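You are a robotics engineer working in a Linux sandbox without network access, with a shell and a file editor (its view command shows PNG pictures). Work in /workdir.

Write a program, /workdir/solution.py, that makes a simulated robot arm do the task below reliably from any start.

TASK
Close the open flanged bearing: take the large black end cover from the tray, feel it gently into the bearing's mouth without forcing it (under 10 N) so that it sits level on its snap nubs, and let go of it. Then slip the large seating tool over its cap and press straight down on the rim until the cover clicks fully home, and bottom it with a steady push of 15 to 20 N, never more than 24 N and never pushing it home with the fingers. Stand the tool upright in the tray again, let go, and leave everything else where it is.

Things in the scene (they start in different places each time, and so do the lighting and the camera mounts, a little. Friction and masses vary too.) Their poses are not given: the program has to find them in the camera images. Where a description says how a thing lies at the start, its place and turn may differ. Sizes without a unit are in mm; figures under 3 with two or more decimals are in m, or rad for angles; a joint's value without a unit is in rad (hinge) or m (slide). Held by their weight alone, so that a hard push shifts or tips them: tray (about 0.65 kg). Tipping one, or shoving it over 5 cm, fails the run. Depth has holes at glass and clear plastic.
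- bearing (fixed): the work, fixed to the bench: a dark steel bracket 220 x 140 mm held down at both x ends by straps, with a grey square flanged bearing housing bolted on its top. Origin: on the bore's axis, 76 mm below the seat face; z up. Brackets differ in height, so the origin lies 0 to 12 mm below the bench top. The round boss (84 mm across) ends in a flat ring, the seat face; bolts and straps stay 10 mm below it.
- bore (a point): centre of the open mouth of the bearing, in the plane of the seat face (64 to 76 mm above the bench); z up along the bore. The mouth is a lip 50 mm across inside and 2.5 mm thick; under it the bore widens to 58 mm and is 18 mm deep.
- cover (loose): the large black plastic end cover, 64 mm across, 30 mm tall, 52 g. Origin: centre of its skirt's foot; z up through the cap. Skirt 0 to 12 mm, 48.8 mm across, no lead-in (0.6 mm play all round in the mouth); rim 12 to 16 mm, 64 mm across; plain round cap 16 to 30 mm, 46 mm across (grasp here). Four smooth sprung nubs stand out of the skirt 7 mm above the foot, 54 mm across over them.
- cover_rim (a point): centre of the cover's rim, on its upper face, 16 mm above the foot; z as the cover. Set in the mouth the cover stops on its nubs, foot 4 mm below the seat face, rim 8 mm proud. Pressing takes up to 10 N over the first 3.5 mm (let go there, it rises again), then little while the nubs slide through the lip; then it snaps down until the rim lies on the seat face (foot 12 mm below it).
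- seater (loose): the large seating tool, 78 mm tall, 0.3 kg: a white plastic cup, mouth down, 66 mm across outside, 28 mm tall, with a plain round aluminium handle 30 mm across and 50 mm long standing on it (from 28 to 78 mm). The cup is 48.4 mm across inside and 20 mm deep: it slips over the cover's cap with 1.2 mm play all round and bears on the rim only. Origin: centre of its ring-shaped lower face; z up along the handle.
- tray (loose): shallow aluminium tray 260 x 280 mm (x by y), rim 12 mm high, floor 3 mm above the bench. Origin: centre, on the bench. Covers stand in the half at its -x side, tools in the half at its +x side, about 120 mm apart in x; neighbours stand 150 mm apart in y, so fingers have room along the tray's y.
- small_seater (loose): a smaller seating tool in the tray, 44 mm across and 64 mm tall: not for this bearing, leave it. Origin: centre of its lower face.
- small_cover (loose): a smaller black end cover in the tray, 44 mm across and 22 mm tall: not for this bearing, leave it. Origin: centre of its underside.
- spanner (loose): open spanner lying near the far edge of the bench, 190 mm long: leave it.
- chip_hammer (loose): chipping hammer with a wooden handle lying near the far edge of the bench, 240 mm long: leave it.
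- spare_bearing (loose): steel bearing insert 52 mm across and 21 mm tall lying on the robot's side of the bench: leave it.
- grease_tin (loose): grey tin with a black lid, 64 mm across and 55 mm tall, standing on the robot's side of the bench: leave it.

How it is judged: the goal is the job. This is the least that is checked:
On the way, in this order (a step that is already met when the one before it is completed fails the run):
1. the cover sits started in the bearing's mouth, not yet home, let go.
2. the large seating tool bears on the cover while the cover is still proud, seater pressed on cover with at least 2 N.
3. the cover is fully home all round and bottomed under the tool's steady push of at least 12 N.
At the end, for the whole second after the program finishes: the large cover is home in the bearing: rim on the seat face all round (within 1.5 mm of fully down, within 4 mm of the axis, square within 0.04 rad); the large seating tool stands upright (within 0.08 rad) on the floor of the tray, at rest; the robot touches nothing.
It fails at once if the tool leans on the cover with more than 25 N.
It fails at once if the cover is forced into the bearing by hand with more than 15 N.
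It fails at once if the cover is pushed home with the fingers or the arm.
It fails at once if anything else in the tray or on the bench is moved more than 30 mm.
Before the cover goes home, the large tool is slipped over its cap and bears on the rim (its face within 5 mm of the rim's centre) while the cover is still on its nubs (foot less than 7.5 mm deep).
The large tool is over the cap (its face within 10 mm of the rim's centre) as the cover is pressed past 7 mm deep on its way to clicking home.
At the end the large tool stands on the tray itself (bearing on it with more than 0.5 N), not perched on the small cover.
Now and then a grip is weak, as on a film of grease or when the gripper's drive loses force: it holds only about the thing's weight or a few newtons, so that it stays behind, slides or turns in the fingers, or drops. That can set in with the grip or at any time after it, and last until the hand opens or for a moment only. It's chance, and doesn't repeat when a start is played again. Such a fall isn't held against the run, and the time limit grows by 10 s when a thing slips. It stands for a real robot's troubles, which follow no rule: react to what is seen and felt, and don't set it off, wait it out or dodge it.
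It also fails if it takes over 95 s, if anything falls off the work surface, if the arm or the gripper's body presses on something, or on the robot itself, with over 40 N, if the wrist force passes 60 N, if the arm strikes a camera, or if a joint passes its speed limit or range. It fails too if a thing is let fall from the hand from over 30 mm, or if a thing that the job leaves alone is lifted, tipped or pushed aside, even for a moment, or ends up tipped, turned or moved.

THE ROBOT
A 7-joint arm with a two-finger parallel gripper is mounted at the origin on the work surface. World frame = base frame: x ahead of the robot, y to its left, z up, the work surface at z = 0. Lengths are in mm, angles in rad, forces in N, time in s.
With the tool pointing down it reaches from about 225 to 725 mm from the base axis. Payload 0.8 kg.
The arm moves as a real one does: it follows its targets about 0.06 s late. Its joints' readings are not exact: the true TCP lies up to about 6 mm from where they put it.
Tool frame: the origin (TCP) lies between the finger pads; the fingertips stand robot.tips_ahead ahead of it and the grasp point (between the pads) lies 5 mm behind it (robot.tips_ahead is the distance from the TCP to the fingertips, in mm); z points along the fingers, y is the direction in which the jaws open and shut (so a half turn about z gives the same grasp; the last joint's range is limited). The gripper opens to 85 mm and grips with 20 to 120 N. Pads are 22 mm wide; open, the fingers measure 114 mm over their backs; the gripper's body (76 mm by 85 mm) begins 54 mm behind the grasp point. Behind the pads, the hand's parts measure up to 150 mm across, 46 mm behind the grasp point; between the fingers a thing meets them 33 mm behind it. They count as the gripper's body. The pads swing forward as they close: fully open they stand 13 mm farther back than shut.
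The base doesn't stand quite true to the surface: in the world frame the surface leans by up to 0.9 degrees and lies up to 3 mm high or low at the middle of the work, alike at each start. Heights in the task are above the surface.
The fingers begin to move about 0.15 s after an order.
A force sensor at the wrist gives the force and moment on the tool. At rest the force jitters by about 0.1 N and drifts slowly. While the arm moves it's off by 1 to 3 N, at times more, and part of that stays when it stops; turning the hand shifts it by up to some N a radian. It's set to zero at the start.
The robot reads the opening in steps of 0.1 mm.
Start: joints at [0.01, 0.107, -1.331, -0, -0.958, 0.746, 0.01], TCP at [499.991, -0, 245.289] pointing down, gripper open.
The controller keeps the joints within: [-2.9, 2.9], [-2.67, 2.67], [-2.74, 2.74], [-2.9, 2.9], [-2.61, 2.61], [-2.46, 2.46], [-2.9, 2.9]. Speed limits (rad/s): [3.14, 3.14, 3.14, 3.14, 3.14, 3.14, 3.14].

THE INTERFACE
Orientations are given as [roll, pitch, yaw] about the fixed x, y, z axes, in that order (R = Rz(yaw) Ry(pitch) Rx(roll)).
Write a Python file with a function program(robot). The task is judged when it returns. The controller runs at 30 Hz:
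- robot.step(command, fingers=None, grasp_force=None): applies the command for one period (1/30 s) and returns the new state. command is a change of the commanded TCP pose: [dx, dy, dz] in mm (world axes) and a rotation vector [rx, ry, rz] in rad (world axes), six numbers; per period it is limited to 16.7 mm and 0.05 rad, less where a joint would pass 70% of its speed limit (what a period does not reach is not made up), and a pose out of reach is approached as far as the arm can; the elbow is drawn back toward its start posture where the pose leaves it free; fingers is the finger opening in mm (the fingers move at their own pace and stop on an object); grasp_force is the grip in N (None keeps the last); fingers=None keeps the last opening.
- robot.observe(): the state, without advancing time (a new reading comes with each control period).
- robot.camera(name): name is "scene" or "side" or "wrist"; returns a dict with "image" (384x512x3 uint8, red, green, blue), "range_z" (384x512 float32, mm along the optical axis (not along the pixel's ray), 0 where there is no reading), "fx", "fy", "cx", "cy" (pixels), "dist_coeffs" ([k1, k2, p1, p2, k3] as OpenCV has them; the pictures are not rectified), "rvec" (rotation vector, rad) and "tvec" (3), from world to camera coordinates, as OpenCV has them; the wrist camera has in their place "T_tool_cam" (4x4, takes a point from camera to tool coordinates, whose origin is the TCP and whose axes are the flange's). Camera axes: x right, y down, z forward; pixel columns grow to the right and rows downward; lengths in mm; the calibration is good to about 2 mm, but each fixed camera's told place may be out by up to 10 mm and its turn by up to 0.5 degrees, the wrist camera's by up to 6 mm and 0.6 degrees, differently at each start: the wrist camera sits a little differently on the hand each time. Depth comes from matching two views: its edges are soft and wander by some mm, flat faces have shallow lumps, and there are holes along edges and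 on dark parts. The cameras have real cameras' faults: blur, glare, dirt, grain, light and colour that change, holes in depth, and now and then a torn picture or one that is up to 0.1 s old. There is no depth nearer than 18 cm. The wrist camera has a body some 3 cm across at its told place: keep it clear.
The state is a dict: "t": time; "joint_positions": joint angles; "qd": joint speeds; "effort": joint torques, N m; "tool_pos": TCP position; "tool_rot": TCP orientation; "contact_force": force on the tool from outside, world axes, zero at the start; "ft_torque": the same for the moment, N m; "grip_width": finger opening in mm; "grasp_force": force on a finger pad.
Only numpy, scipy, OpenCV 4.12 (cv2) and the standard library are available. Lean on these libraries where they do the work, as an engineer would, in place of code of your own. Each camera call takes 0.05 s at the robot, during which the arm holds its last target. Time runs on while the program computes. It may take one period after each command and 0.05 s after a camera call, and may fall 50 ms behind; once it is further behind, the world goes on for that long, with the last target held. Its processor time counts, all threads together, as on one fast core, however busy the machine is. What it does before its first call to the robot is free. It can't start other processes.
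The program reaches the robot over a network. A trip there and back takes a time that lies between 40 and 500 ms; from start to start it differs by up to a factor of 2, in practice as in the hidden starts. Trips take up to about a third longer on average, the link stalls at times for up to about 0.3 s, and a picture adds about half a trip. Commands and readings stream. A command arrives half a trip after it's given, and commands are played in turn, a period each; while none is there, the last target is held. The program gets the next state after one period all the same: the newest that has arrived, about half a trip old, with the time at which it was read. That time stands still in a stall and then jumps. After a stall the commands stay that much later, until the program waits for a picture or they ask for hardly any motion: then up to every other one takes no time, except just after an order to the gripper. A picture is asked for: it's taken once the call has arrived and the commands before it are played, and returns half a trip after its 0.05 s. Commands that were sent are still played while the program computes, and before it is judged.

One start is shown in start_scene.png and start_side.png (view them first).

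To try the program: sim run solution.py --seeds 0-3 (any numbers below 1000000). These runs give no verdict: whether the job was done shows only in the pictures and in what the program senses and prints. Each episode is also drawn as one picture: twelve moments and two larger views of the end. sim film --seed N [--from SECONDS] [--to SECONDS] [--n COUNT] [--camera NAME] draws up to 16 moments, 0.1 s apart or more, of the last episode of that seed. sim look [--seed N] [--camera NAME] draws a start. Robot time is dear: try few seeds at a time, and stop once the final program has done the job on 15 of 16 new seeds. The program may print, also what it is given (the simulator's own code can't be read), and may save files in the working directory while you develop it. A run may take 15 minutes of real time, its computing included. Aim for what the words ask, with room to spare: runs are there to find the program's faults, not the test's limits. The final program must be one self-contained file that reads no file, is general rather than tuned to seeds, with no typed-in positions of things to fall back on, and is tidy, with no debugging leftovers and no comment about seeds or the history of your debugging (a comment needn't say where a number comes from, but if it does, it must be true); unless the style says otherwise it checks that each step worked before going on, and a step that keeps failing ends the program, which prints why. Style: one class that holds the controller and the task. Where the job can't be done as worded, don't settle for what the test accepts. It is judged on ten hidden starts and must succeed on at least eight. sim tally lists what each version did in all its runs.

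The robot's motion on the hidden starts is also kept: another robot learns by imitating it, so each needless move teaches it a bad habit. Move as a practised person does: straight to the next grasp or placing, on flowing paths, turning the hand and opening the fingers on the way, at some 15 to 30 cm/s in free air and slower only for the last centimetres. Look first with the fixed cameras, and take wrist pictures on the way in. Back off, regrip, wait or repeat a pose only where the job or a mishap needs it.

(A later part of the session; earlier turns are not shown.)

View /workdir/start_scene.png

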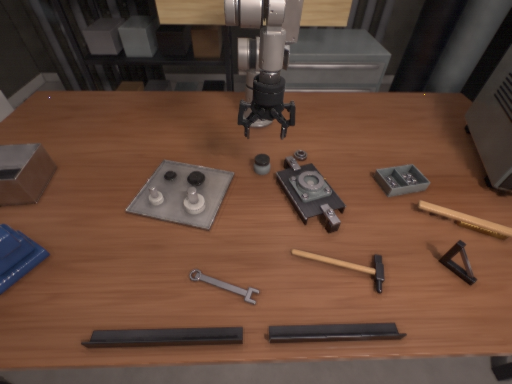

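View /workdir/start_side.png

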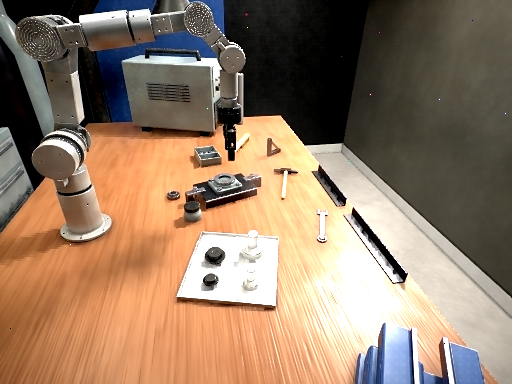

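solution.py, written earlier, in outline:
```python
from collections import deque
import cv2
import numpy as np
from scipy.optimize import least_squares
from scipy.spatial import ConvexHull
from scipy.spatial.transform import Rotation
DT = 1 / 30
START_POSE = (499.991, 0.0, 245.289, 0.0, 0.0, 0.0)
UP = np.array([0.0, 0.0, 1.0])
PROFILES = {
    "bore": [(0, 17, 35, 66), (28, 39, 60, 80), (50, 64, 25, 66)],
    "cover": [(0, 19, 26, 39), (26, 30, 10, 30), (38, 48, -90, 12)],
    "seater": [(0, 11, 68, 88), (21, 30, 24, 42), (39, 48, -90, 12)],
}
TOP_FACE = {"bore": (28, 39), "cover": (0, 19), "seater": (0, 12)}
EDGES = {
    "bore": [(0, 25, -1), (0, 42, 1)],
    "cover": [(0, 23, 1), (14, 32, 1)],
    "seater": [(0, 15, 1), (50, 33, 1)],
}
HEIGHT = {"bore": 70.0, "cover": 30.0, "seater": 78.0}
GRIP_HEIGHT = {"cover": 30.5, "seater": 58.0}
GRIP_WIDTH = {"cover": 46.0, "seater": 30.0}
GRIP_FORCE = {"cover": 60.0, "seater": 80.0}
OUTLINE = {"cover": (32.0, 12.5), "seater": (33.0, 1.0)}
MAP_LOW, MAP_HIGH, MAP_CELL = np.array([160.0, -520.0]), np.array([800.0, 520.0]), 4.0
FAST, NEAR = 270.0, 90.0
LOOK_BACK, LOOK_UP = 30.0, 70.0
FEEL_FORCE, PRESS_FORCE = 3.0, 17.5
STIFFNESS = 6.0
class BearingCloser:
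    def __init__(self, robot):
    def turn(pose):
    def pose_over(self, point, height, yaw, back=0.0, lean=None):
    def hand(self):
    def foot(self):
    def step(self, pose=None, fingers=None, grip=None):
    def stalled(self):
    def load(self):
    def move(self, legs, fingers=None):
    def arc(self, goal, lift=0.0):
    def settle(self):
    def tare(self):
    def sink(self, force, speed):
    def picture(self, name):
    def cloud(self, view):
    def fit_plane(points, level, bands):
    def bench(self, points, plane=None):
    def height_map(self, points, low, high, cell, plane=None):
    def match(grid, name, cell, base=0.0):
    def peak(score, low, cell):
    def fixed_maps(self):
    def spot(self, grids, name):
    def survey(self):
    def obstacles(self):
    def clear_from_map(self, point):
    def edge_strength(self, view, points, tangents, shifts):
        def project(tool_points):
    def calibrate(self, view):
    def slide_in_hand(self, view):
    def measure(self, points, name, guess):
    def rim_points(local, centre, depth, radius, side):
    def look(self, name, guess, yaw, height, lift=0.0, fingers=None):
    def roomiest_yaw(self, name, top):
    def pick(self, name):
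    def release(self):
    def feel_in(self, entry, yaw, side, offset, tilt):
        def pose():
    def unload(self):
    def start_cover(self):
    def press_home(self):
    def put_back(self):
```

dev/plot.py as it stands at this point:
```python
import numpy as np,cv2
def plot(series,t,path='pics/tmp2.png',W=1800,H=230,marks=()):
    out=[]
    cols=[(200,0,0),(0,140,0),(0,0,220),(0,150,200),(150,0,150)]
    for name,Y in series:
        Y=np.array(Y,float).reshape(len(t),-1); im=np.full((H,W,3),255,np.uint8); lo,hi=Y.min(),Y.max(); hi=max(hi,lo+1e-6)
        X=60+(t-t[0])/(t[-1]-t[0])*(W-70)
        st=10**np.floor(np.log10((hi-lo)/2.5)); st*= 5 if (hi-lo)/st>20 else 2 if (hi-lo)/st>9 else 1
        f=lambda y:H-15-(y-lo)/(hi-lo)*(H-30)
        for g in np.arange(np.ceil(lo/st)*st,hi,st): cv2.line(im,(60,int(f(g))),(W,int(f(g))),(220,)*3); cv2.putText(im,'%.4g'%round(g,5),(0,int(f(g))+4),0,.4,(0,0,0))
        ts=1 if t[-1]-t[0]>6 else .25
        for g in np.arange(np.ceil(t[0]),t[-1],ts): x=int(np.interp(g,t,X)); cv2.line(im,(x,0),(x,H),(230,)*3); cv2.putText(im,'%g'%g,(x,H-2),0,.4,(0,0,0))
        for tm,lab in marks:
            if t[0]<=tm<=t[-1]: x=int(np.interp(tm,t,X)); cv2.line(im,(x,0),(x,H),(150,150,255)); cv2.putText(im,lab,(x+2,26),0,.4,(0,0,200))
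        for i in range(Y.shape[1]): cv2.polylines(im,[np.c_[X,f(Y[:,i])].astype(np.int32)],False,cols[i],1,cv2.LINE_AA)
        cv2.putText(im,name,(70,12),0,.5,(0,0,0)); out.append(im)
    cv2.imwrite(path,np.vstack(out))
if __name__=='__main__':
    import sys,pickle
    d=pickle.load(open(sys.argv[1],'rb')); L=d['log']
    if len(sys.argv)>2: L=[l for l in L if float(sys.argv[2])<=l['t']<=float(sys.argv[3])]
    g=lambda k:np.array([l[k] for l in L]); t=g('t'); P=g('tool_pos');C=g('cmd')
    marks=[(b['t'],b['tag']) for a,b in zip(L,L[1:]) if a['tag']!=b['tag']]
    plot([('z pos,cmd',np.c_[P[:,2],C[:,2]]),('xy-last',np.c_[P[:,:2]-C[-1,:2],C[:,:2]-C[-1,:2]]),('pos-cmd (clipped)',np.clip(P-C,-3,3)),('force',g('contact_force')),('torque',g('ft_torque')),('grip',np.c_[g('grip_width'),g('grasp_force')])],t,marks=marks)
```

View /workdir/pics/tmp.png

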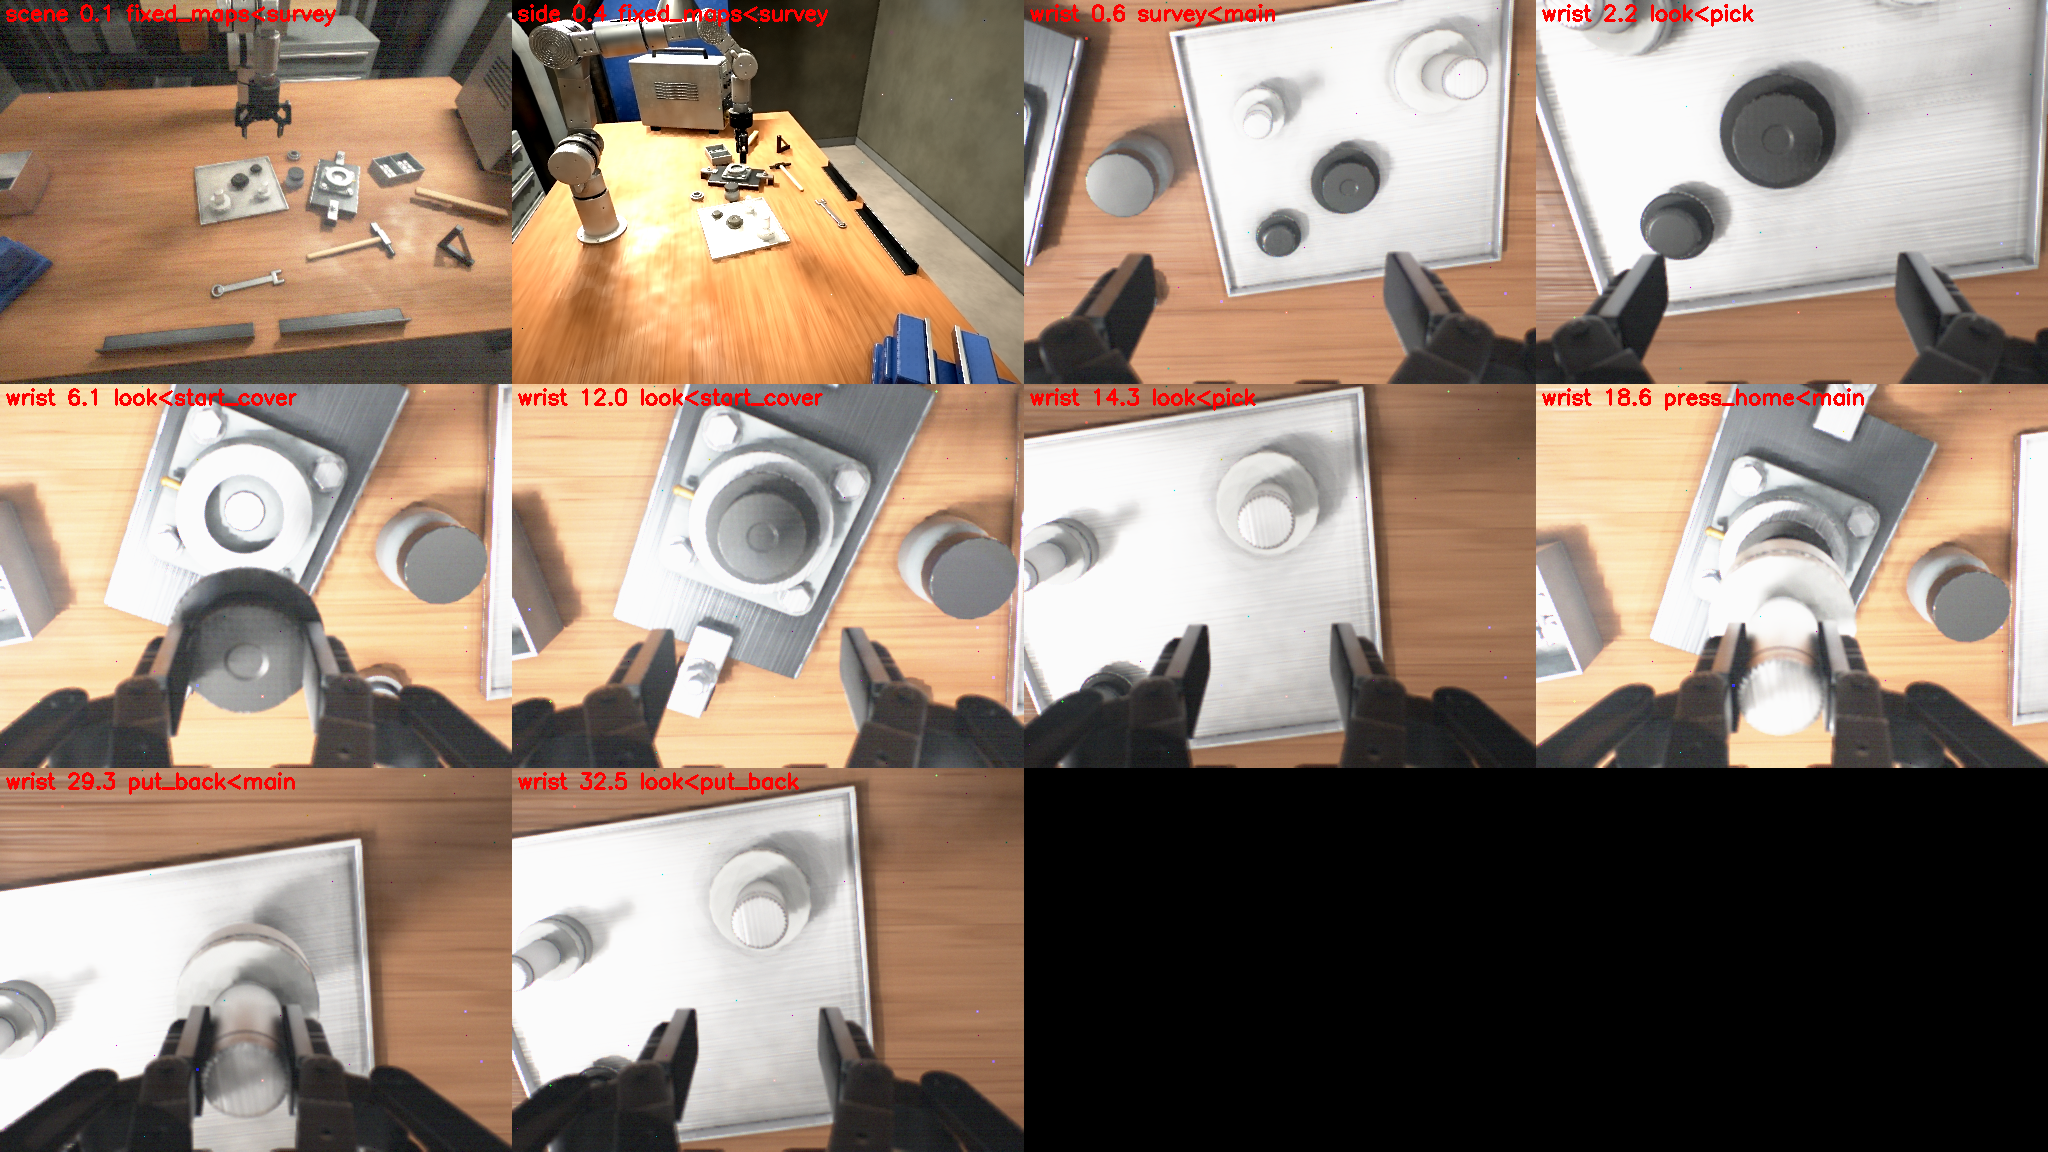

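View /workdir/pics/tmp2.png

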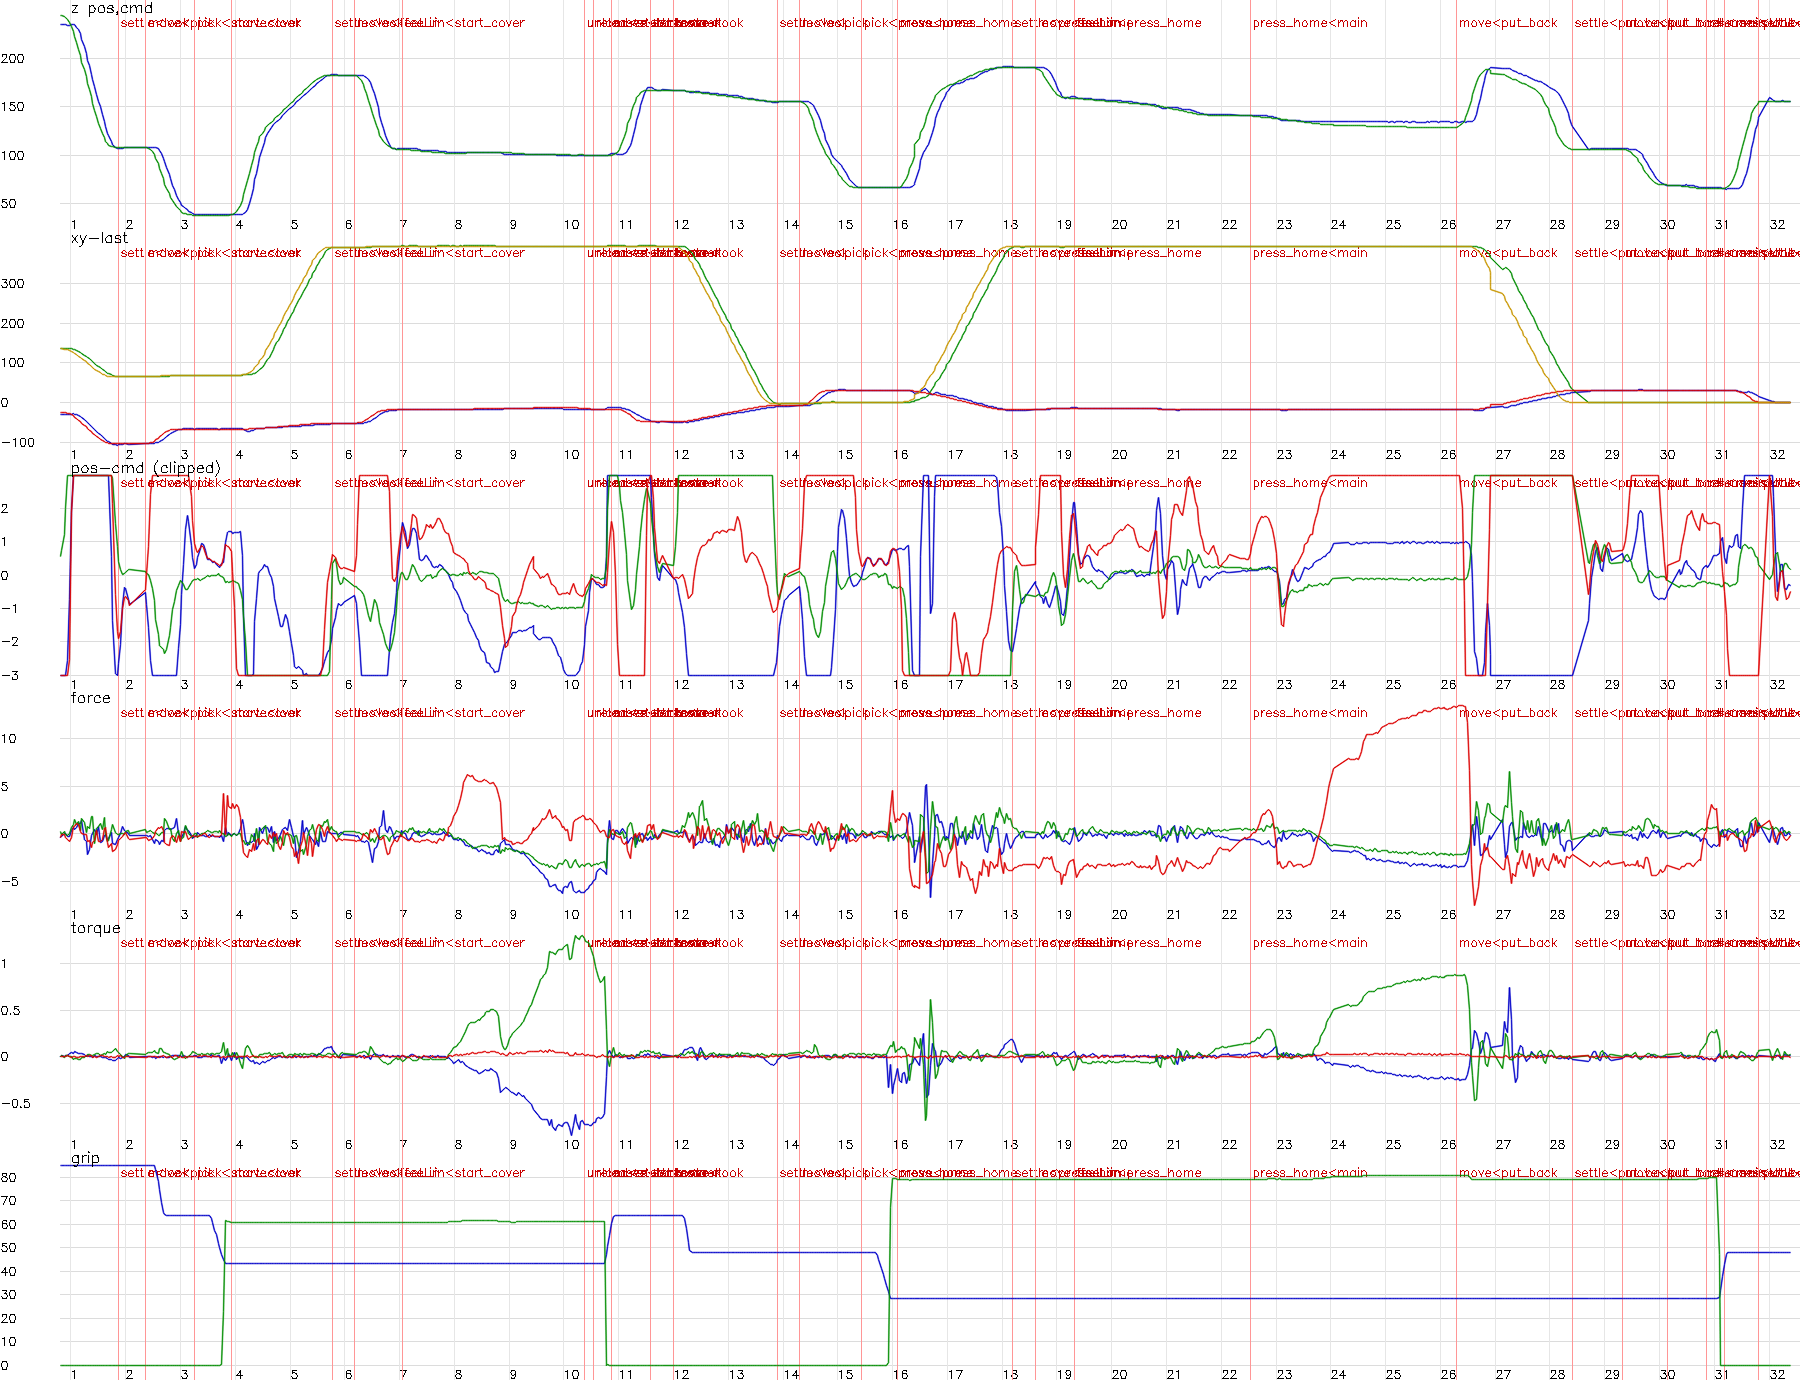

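```bash
cd /workdir; python3 - <<'EOF'
s=open('dev/plot.py').read()
s=s.replace("('xy-last',np.c_[P[:,:2]-C[-1,:2],C[:,:2]-C[-1,:2]])","('xy-last',np.clip(np.c_[P[:,:2]-C[-1,:2],C[:,:2]-C[-1,:2]],-12,12))")
s=s.replace("('force',g('contact_force'))","('force-zero',g('contact_force')-g('zero'))").replace("('grip',np.c_[g('grip_width'),g('grasp_force')])","('tilt',np.c_[np.mod(g('tool_rot')[:,0],2*np.pi)-np.pi,g('tool_rot')[:,1]])")
s=s.replace("b['tag']) for","b['tag'].split('<')[0]) for")
open('dev/plot.py','w').write(s)
EOF
python3 dev/plot.py dev/data/run0.pkl 6.8 10.9; cp pics/tmp2.png pics/tmp3.png; python3 dev/plot.py dev/data/run0.pkl 19 26.3
```

View /workdir/pics/tmp3.png

View /workdir/pics/tmp2.png

View /workdir/pics/film_10_0.png

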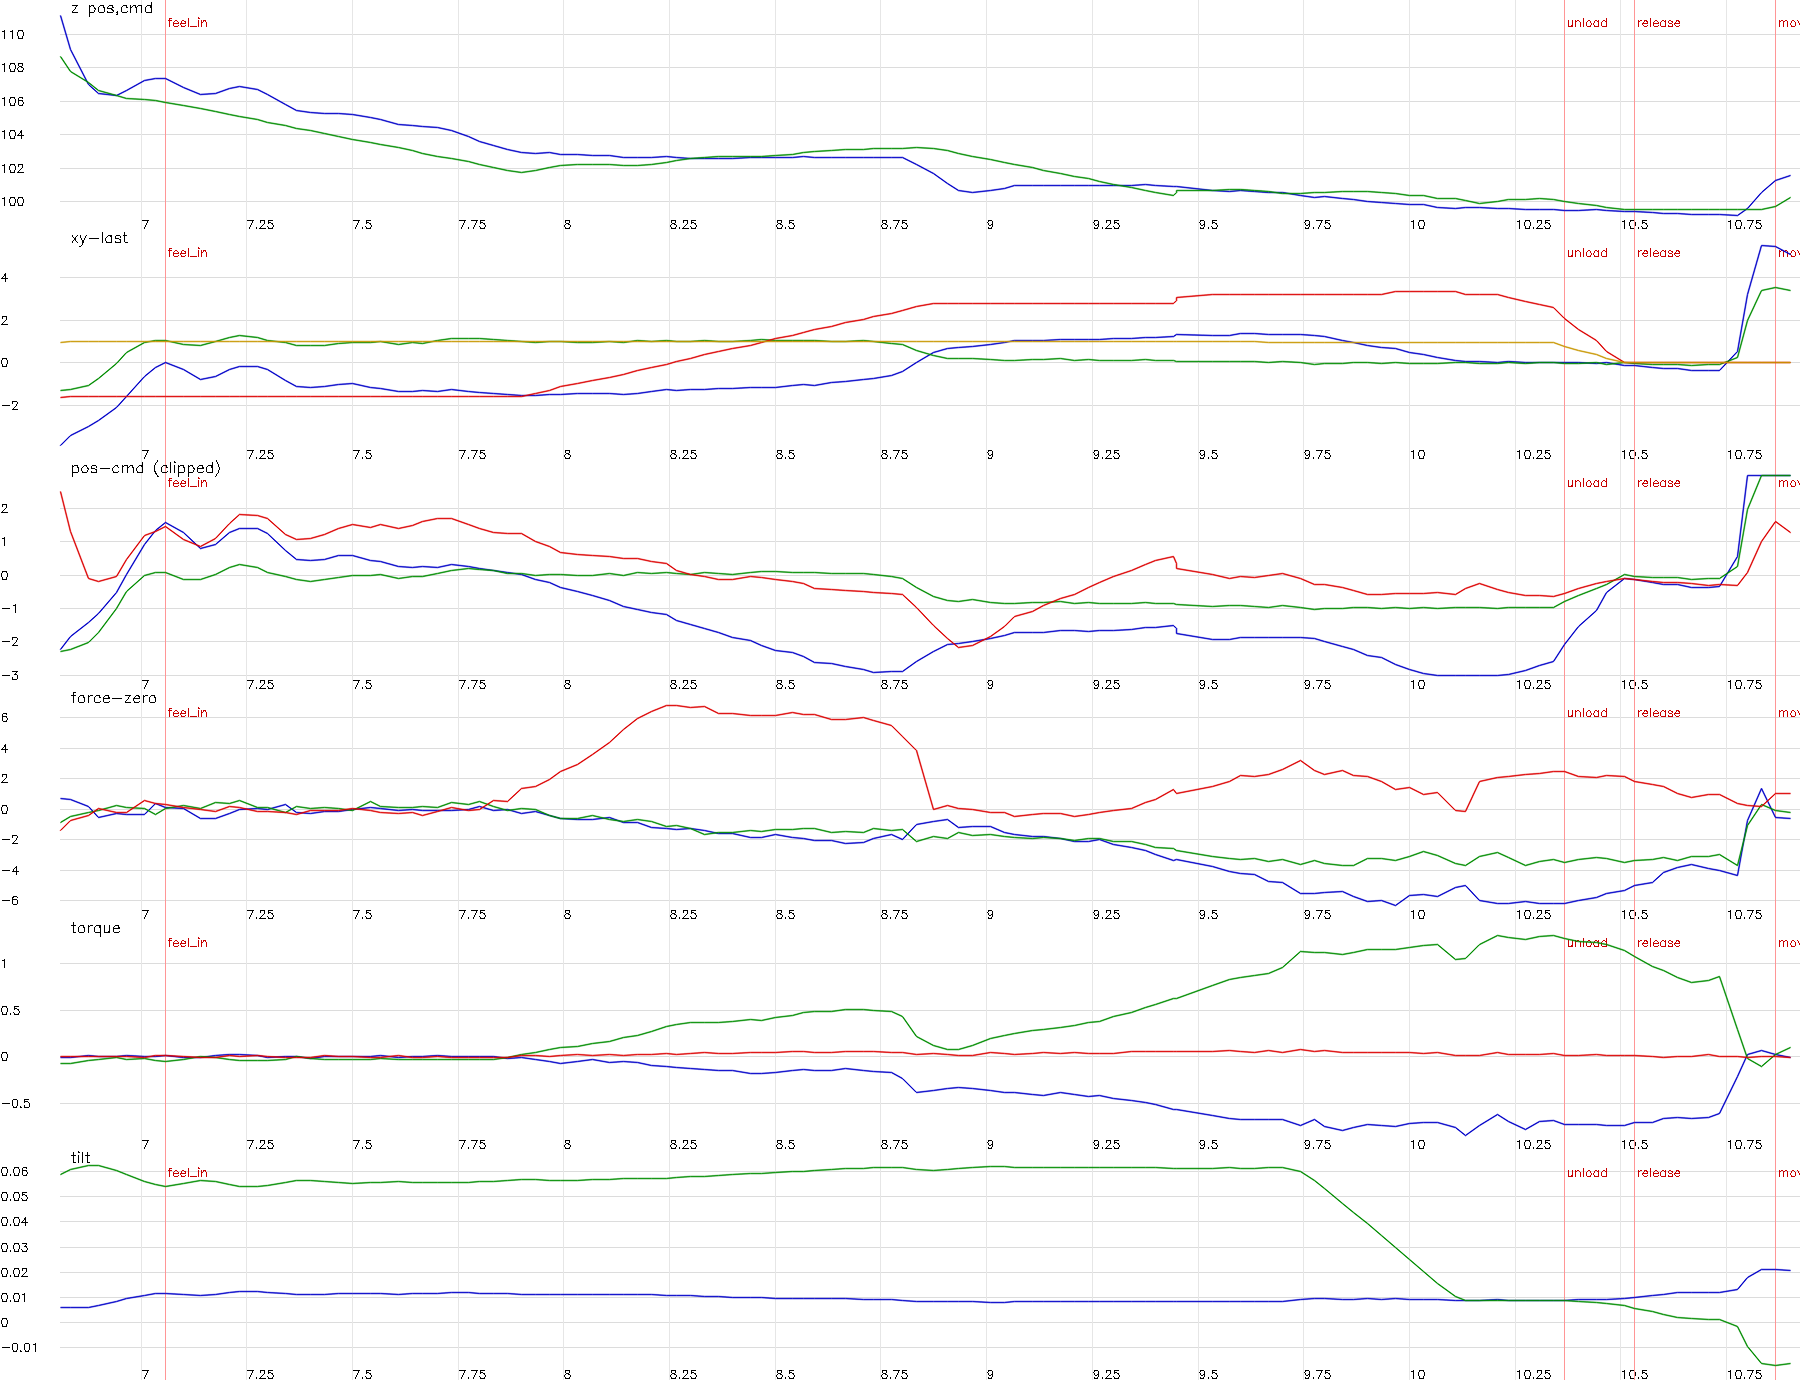

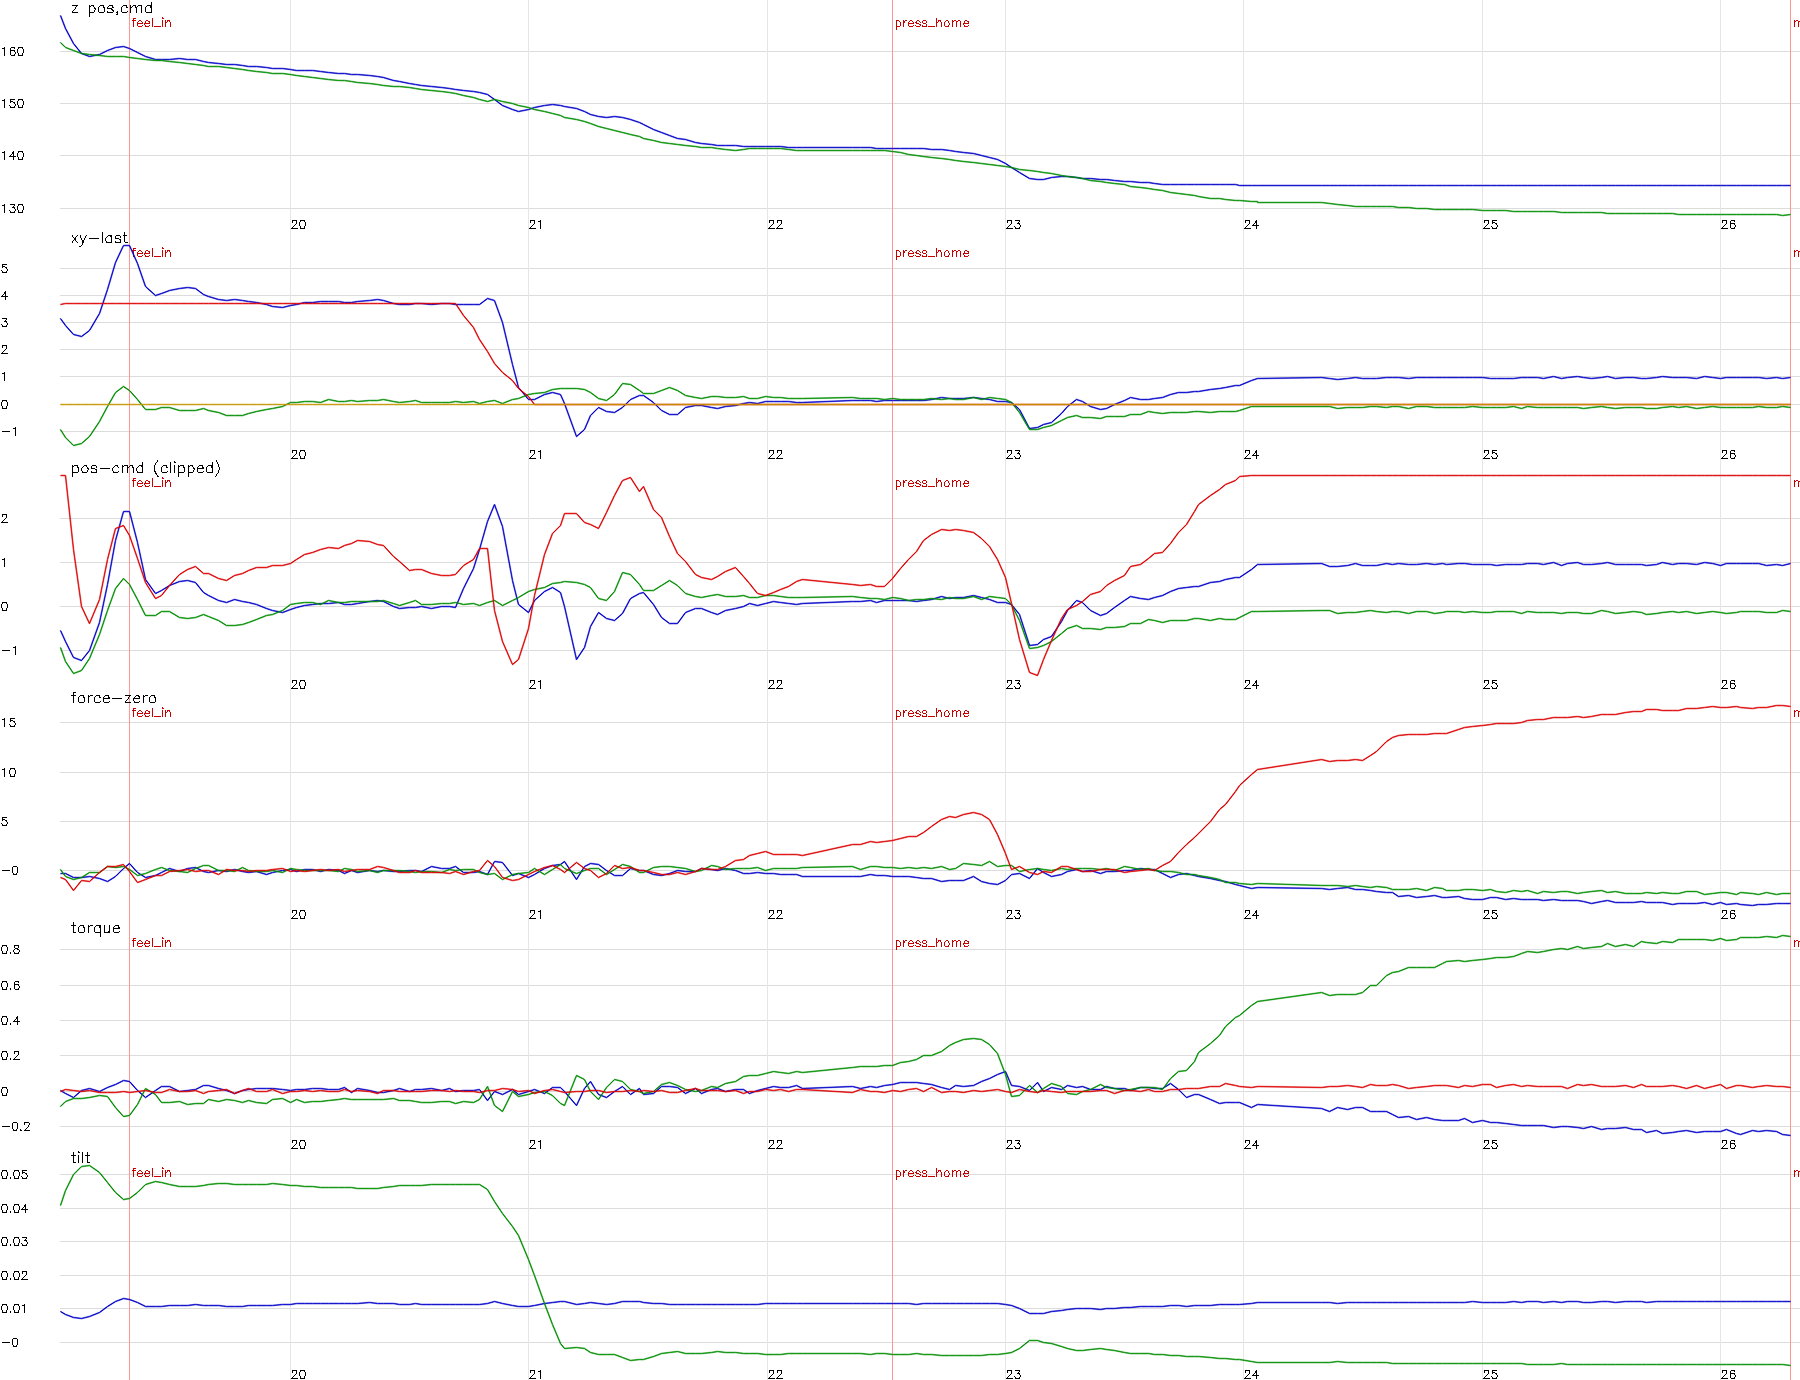

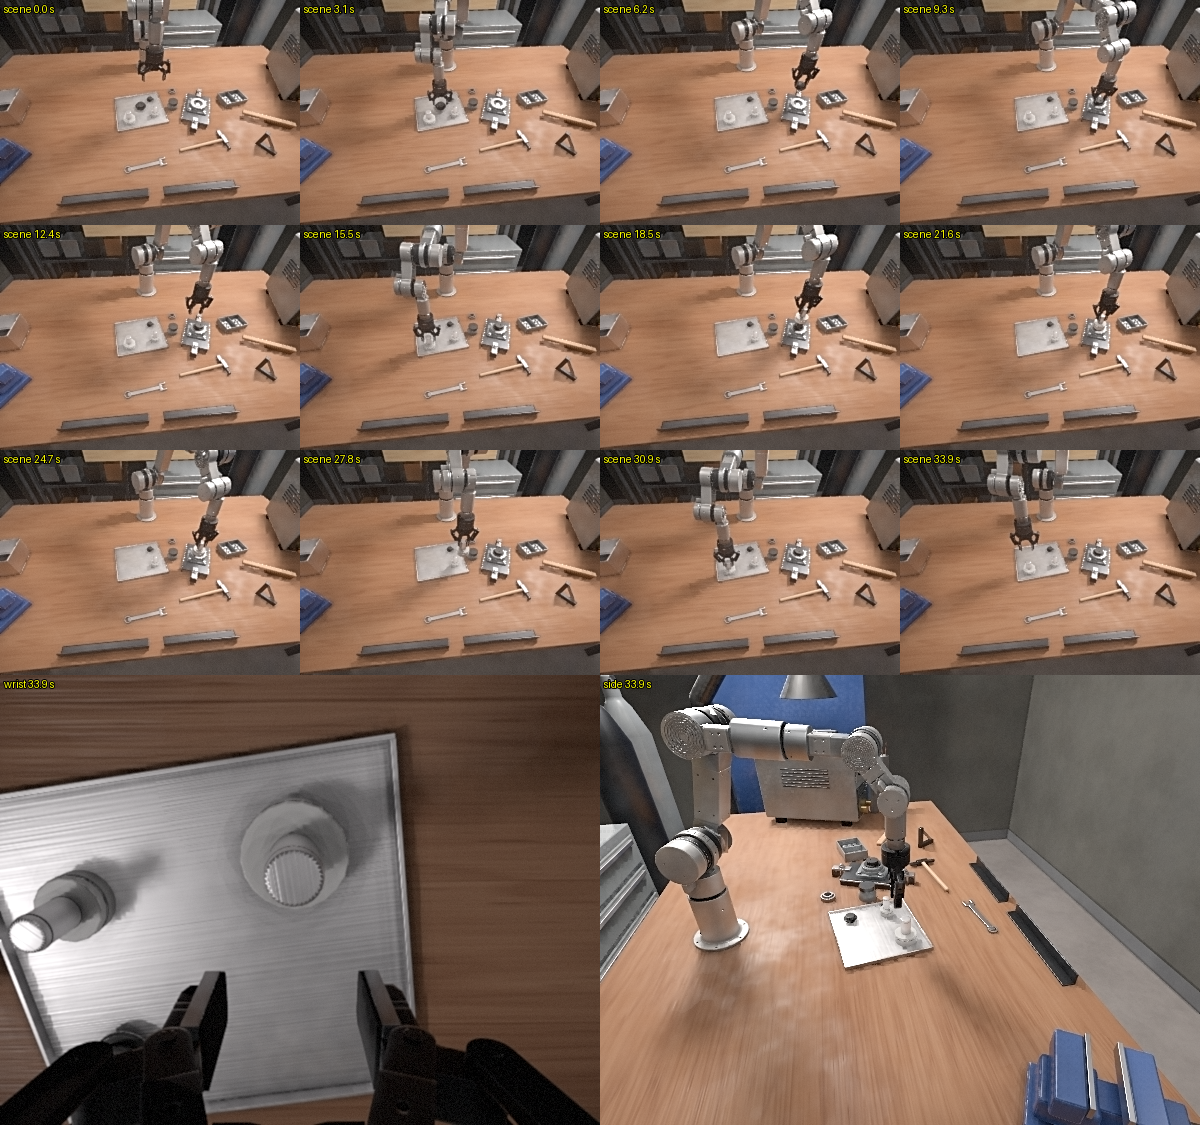

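```bash
cd /workdir; cat > dev/off.py <<'EOF'
import sys,pickle,numpy as np,cv2
sys.path.insert(0,'.'); import solution as S
from scipy.spatial.transform import Rotation as Rot
from scipy.optimize import least_squares
from scipy.ndimage import map_coordinates
np.set_printoptions(precision=2,suppress=True,linewidth=200)
class Fake:
    tips_ahead=14.
    def __init__(s,c): s.c=c
    def observe(s): return s.c['st']
    def camera(s,n): return s.c
def load(run):
    d=pickle.load(open('dev/data/%s.pkl'%run,'rb')); f=Fake(d['pics'][0]); B=S.BearingCloser(f)
    it=iter(d['pics'])
    def cam(n): f.c=next(it); return f.c
    f.camera=cam; B.survey(); f.camera=lambda n:f.c
    def view(c): f.c=c; return B.picture('wrist')
    B.calibrate(view(d['pics'][3])); return d,B,view
def camframe(B,v):
    R,t=v['hand']; T=v['T_tool_cam']; return R.as_matrix()@T[:3,:3], t+R.apply(T[:3,3]+B.camera_shift)
def proj(B,v,P):
    R,o=camframe(B,v); Q=(P-o)@R; return Q[...,:2]/Q[...,2:]*v['fx']+[v['cx'],v['cy']]
def rgbfit(B,v,c,r,a0=-np.pi,a1=np.pi,thick=0,rng=2.):
    g=cv2.GaussianBlur(cv2.medianBlur(v['image'],3).astype(np.float32).mean(2),(0,0),.7)
    a=np.linspace(a0,a1,90); U=np.c_[np.cos(a),np.sin(a),0*a]; o=camframe(B,v)[1]
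    base=c+np.zeros_like(U); base[:,2]-=thick*(((o-c-r*U)*U).sum(1)>0)
    rr=r+np.arange(-rng,rng+.01,.05); uv=proj(B,v,base[:,None]+rr[None,:,None]*U[:,None])
    I=map_coordinates(g,[uv[...,1],uv[...,0]],order=3); G=abs(np.gradient(I,axis=1)); k=G.argmax(1); w=G.max(1); ok=(k>0)&(k<len(rr)-1)&(w>.3*np.median(w))
    d=rr[k]-r
    res=least_squares(lambda x:(U[ok,:2]@x[:2]+x[2]-d[ok]),np.zeros(3),loss='cauchy',f_scale=.15)
    return c[:2]+res.x[:2],round(res.x[2],2),int((abs(res.fun)<.3).sum())
if __name__=='__main__':
    d,B,view=load('run0'); print(B.camera_shift,B.lean*57.3)
    e=pickle.load(open('dev/data/exp1.pkl','rb'))['pics']
    top=None
    for c in [d['pics'][2],e[0],d['pics'][3],e[1],e[2],e[3]]:
        v=view(c); W=B.cloud(v); r=B.measure(W,'cover',B.place['cover']); top=r[0] if r else top
        fl=W[(abs(W[:,2]-top[2]+30)<4)]; print('  floor',B.fit_plane(fl,top[2]-30,(4,2,1))[:2]*57.3)
        print(c['name'],v['hand'][1],'rgb',rgbfit(B,v,top-[0,0,14],32,-2.0,2.0,4))
    for c in [d['pics'][4],d['pics'][5],e[5],e[6],e[7]]:
        v=view(c); W=B.cloud(v); r=B.measure(W,'bore',B.place['bore']); top=r[0] if r else top
        print(c['name'],v['hand'][1],'rgb',rgbfit(B,v,top,25),rgbfit(B,v,top,41.5))
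    v=view(d['pics'][5]); print(rgbfit(B,v,np.array([505,259.5,96.6-14]),32,thick=4))
EOF
python3 dev/off.py
```

```text
[ 3.   -3.24  3.  ] [ 0.63 -0.17]
cover fit 0.75 good 77 95 [456.17 -64.1   35.99] bias [-0.86 -0.89] lean [ 0.01 -0.  ]
  floor [0.58 0.44]
wrist 0.6 survey<main [494.35   0.56 234.57] rgb (array([455.92, -64.43]), np.float64(-0.66), 63)
cover fit 0.72 good 93 96 [456.66 -66.15  37.5 ] bias [-0.43 -0.47] lean [ 0.01 -0.01]
  floor [0.87 0.7 ]
cover140 [449.38 -69.73 139.24] rgb (array([456.36, -66.08]), np.float64(-0.42), 73)
cover fit 0.71 good 97 96 [456.78 -66.38  37.51] bias [-0.4  -0.46] lean [ 0.01 -0.01]
  floor [0.8  0.81]
wrist 2.2 look<pick [419.36 -70.68 107.79] rgb (array([456.82, -66.33]), np.float64(-0.41), 82)
cover fit 0.71 good 93 93 [456.35 -66.57  36.99] bias [-0.28 -0.34] lean [ 0. -0.]
  floor [0.5  0.92]
cover60 [455.59 -65.77  96.97] rgb (array([455.8 , -66.36]), np.float64(-0.46), 67)
  floor [0.31 0.89]
cover0 [455.78 -65.79  37.76] rgb (array([455.97, -67.07]), np.float64(-0.6), 64)
  floor [0.46 0.87]
gripped [456.26 -65.88  38.22] rgb (array([454.99, -65.57]), np.float64(0.42), 57)
bore fit 0.82 good 84 87 [505.02 260.52  71.11] bias [ 0.16 -0.65] lean [ 0.01 -0.01]
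wrist 6.1 look<start_cover [471.17 256.58 182.71] rgb (array([505.01, 260.4 ]), np.float64(-0.6), 55) (array([504.84, 260.69]), np.float64(0.56), 44)
wrist 12.0 look<start_cover [474.61 259.83 166.83] rgb (array([505.43, 259.7 ]), np.float64(0.18), 13) (array([504.75, 260.6 ]), np.float64(0.33), 42)
bore fit 0.74 good 49 52 [505.49 260.33  71.37] bias [ 0.13 -0.57] lean [ 0.01 -0.01]
bore170 [501.64 257.65 169.76] rgb (array([505.52, 260.08]), np.float64(-0.68), 52) (array([505.03, 260.52]), np.float64(0.62), 45)
bore fit 0.71 good 45 49 [505.81 260.17  71.64] bias [-0.   -0.67] lean [ 0.01 -0.  ]
bore+60 [506.64 260.58 162.53] rgb (array([505.59, 259.95]), np.float64(-0.51), 36) (array([505.35, 260.46]), np.float64(0.51), 41)
bore fit 0.55 good 40 43 [505.51 259.59  70.99] bias [-0.03 -0.54] lean [0.01 0.  ]
bore+30 [506.34 260.85 132.16] rgb (array([505.23, 259.42]), np.float64(-0.07), 28) (array([504.95, 259.92]), np.float64(0.52), 36)
(array([505.13, 259.37]), np.float64(-0.58), 71)
```

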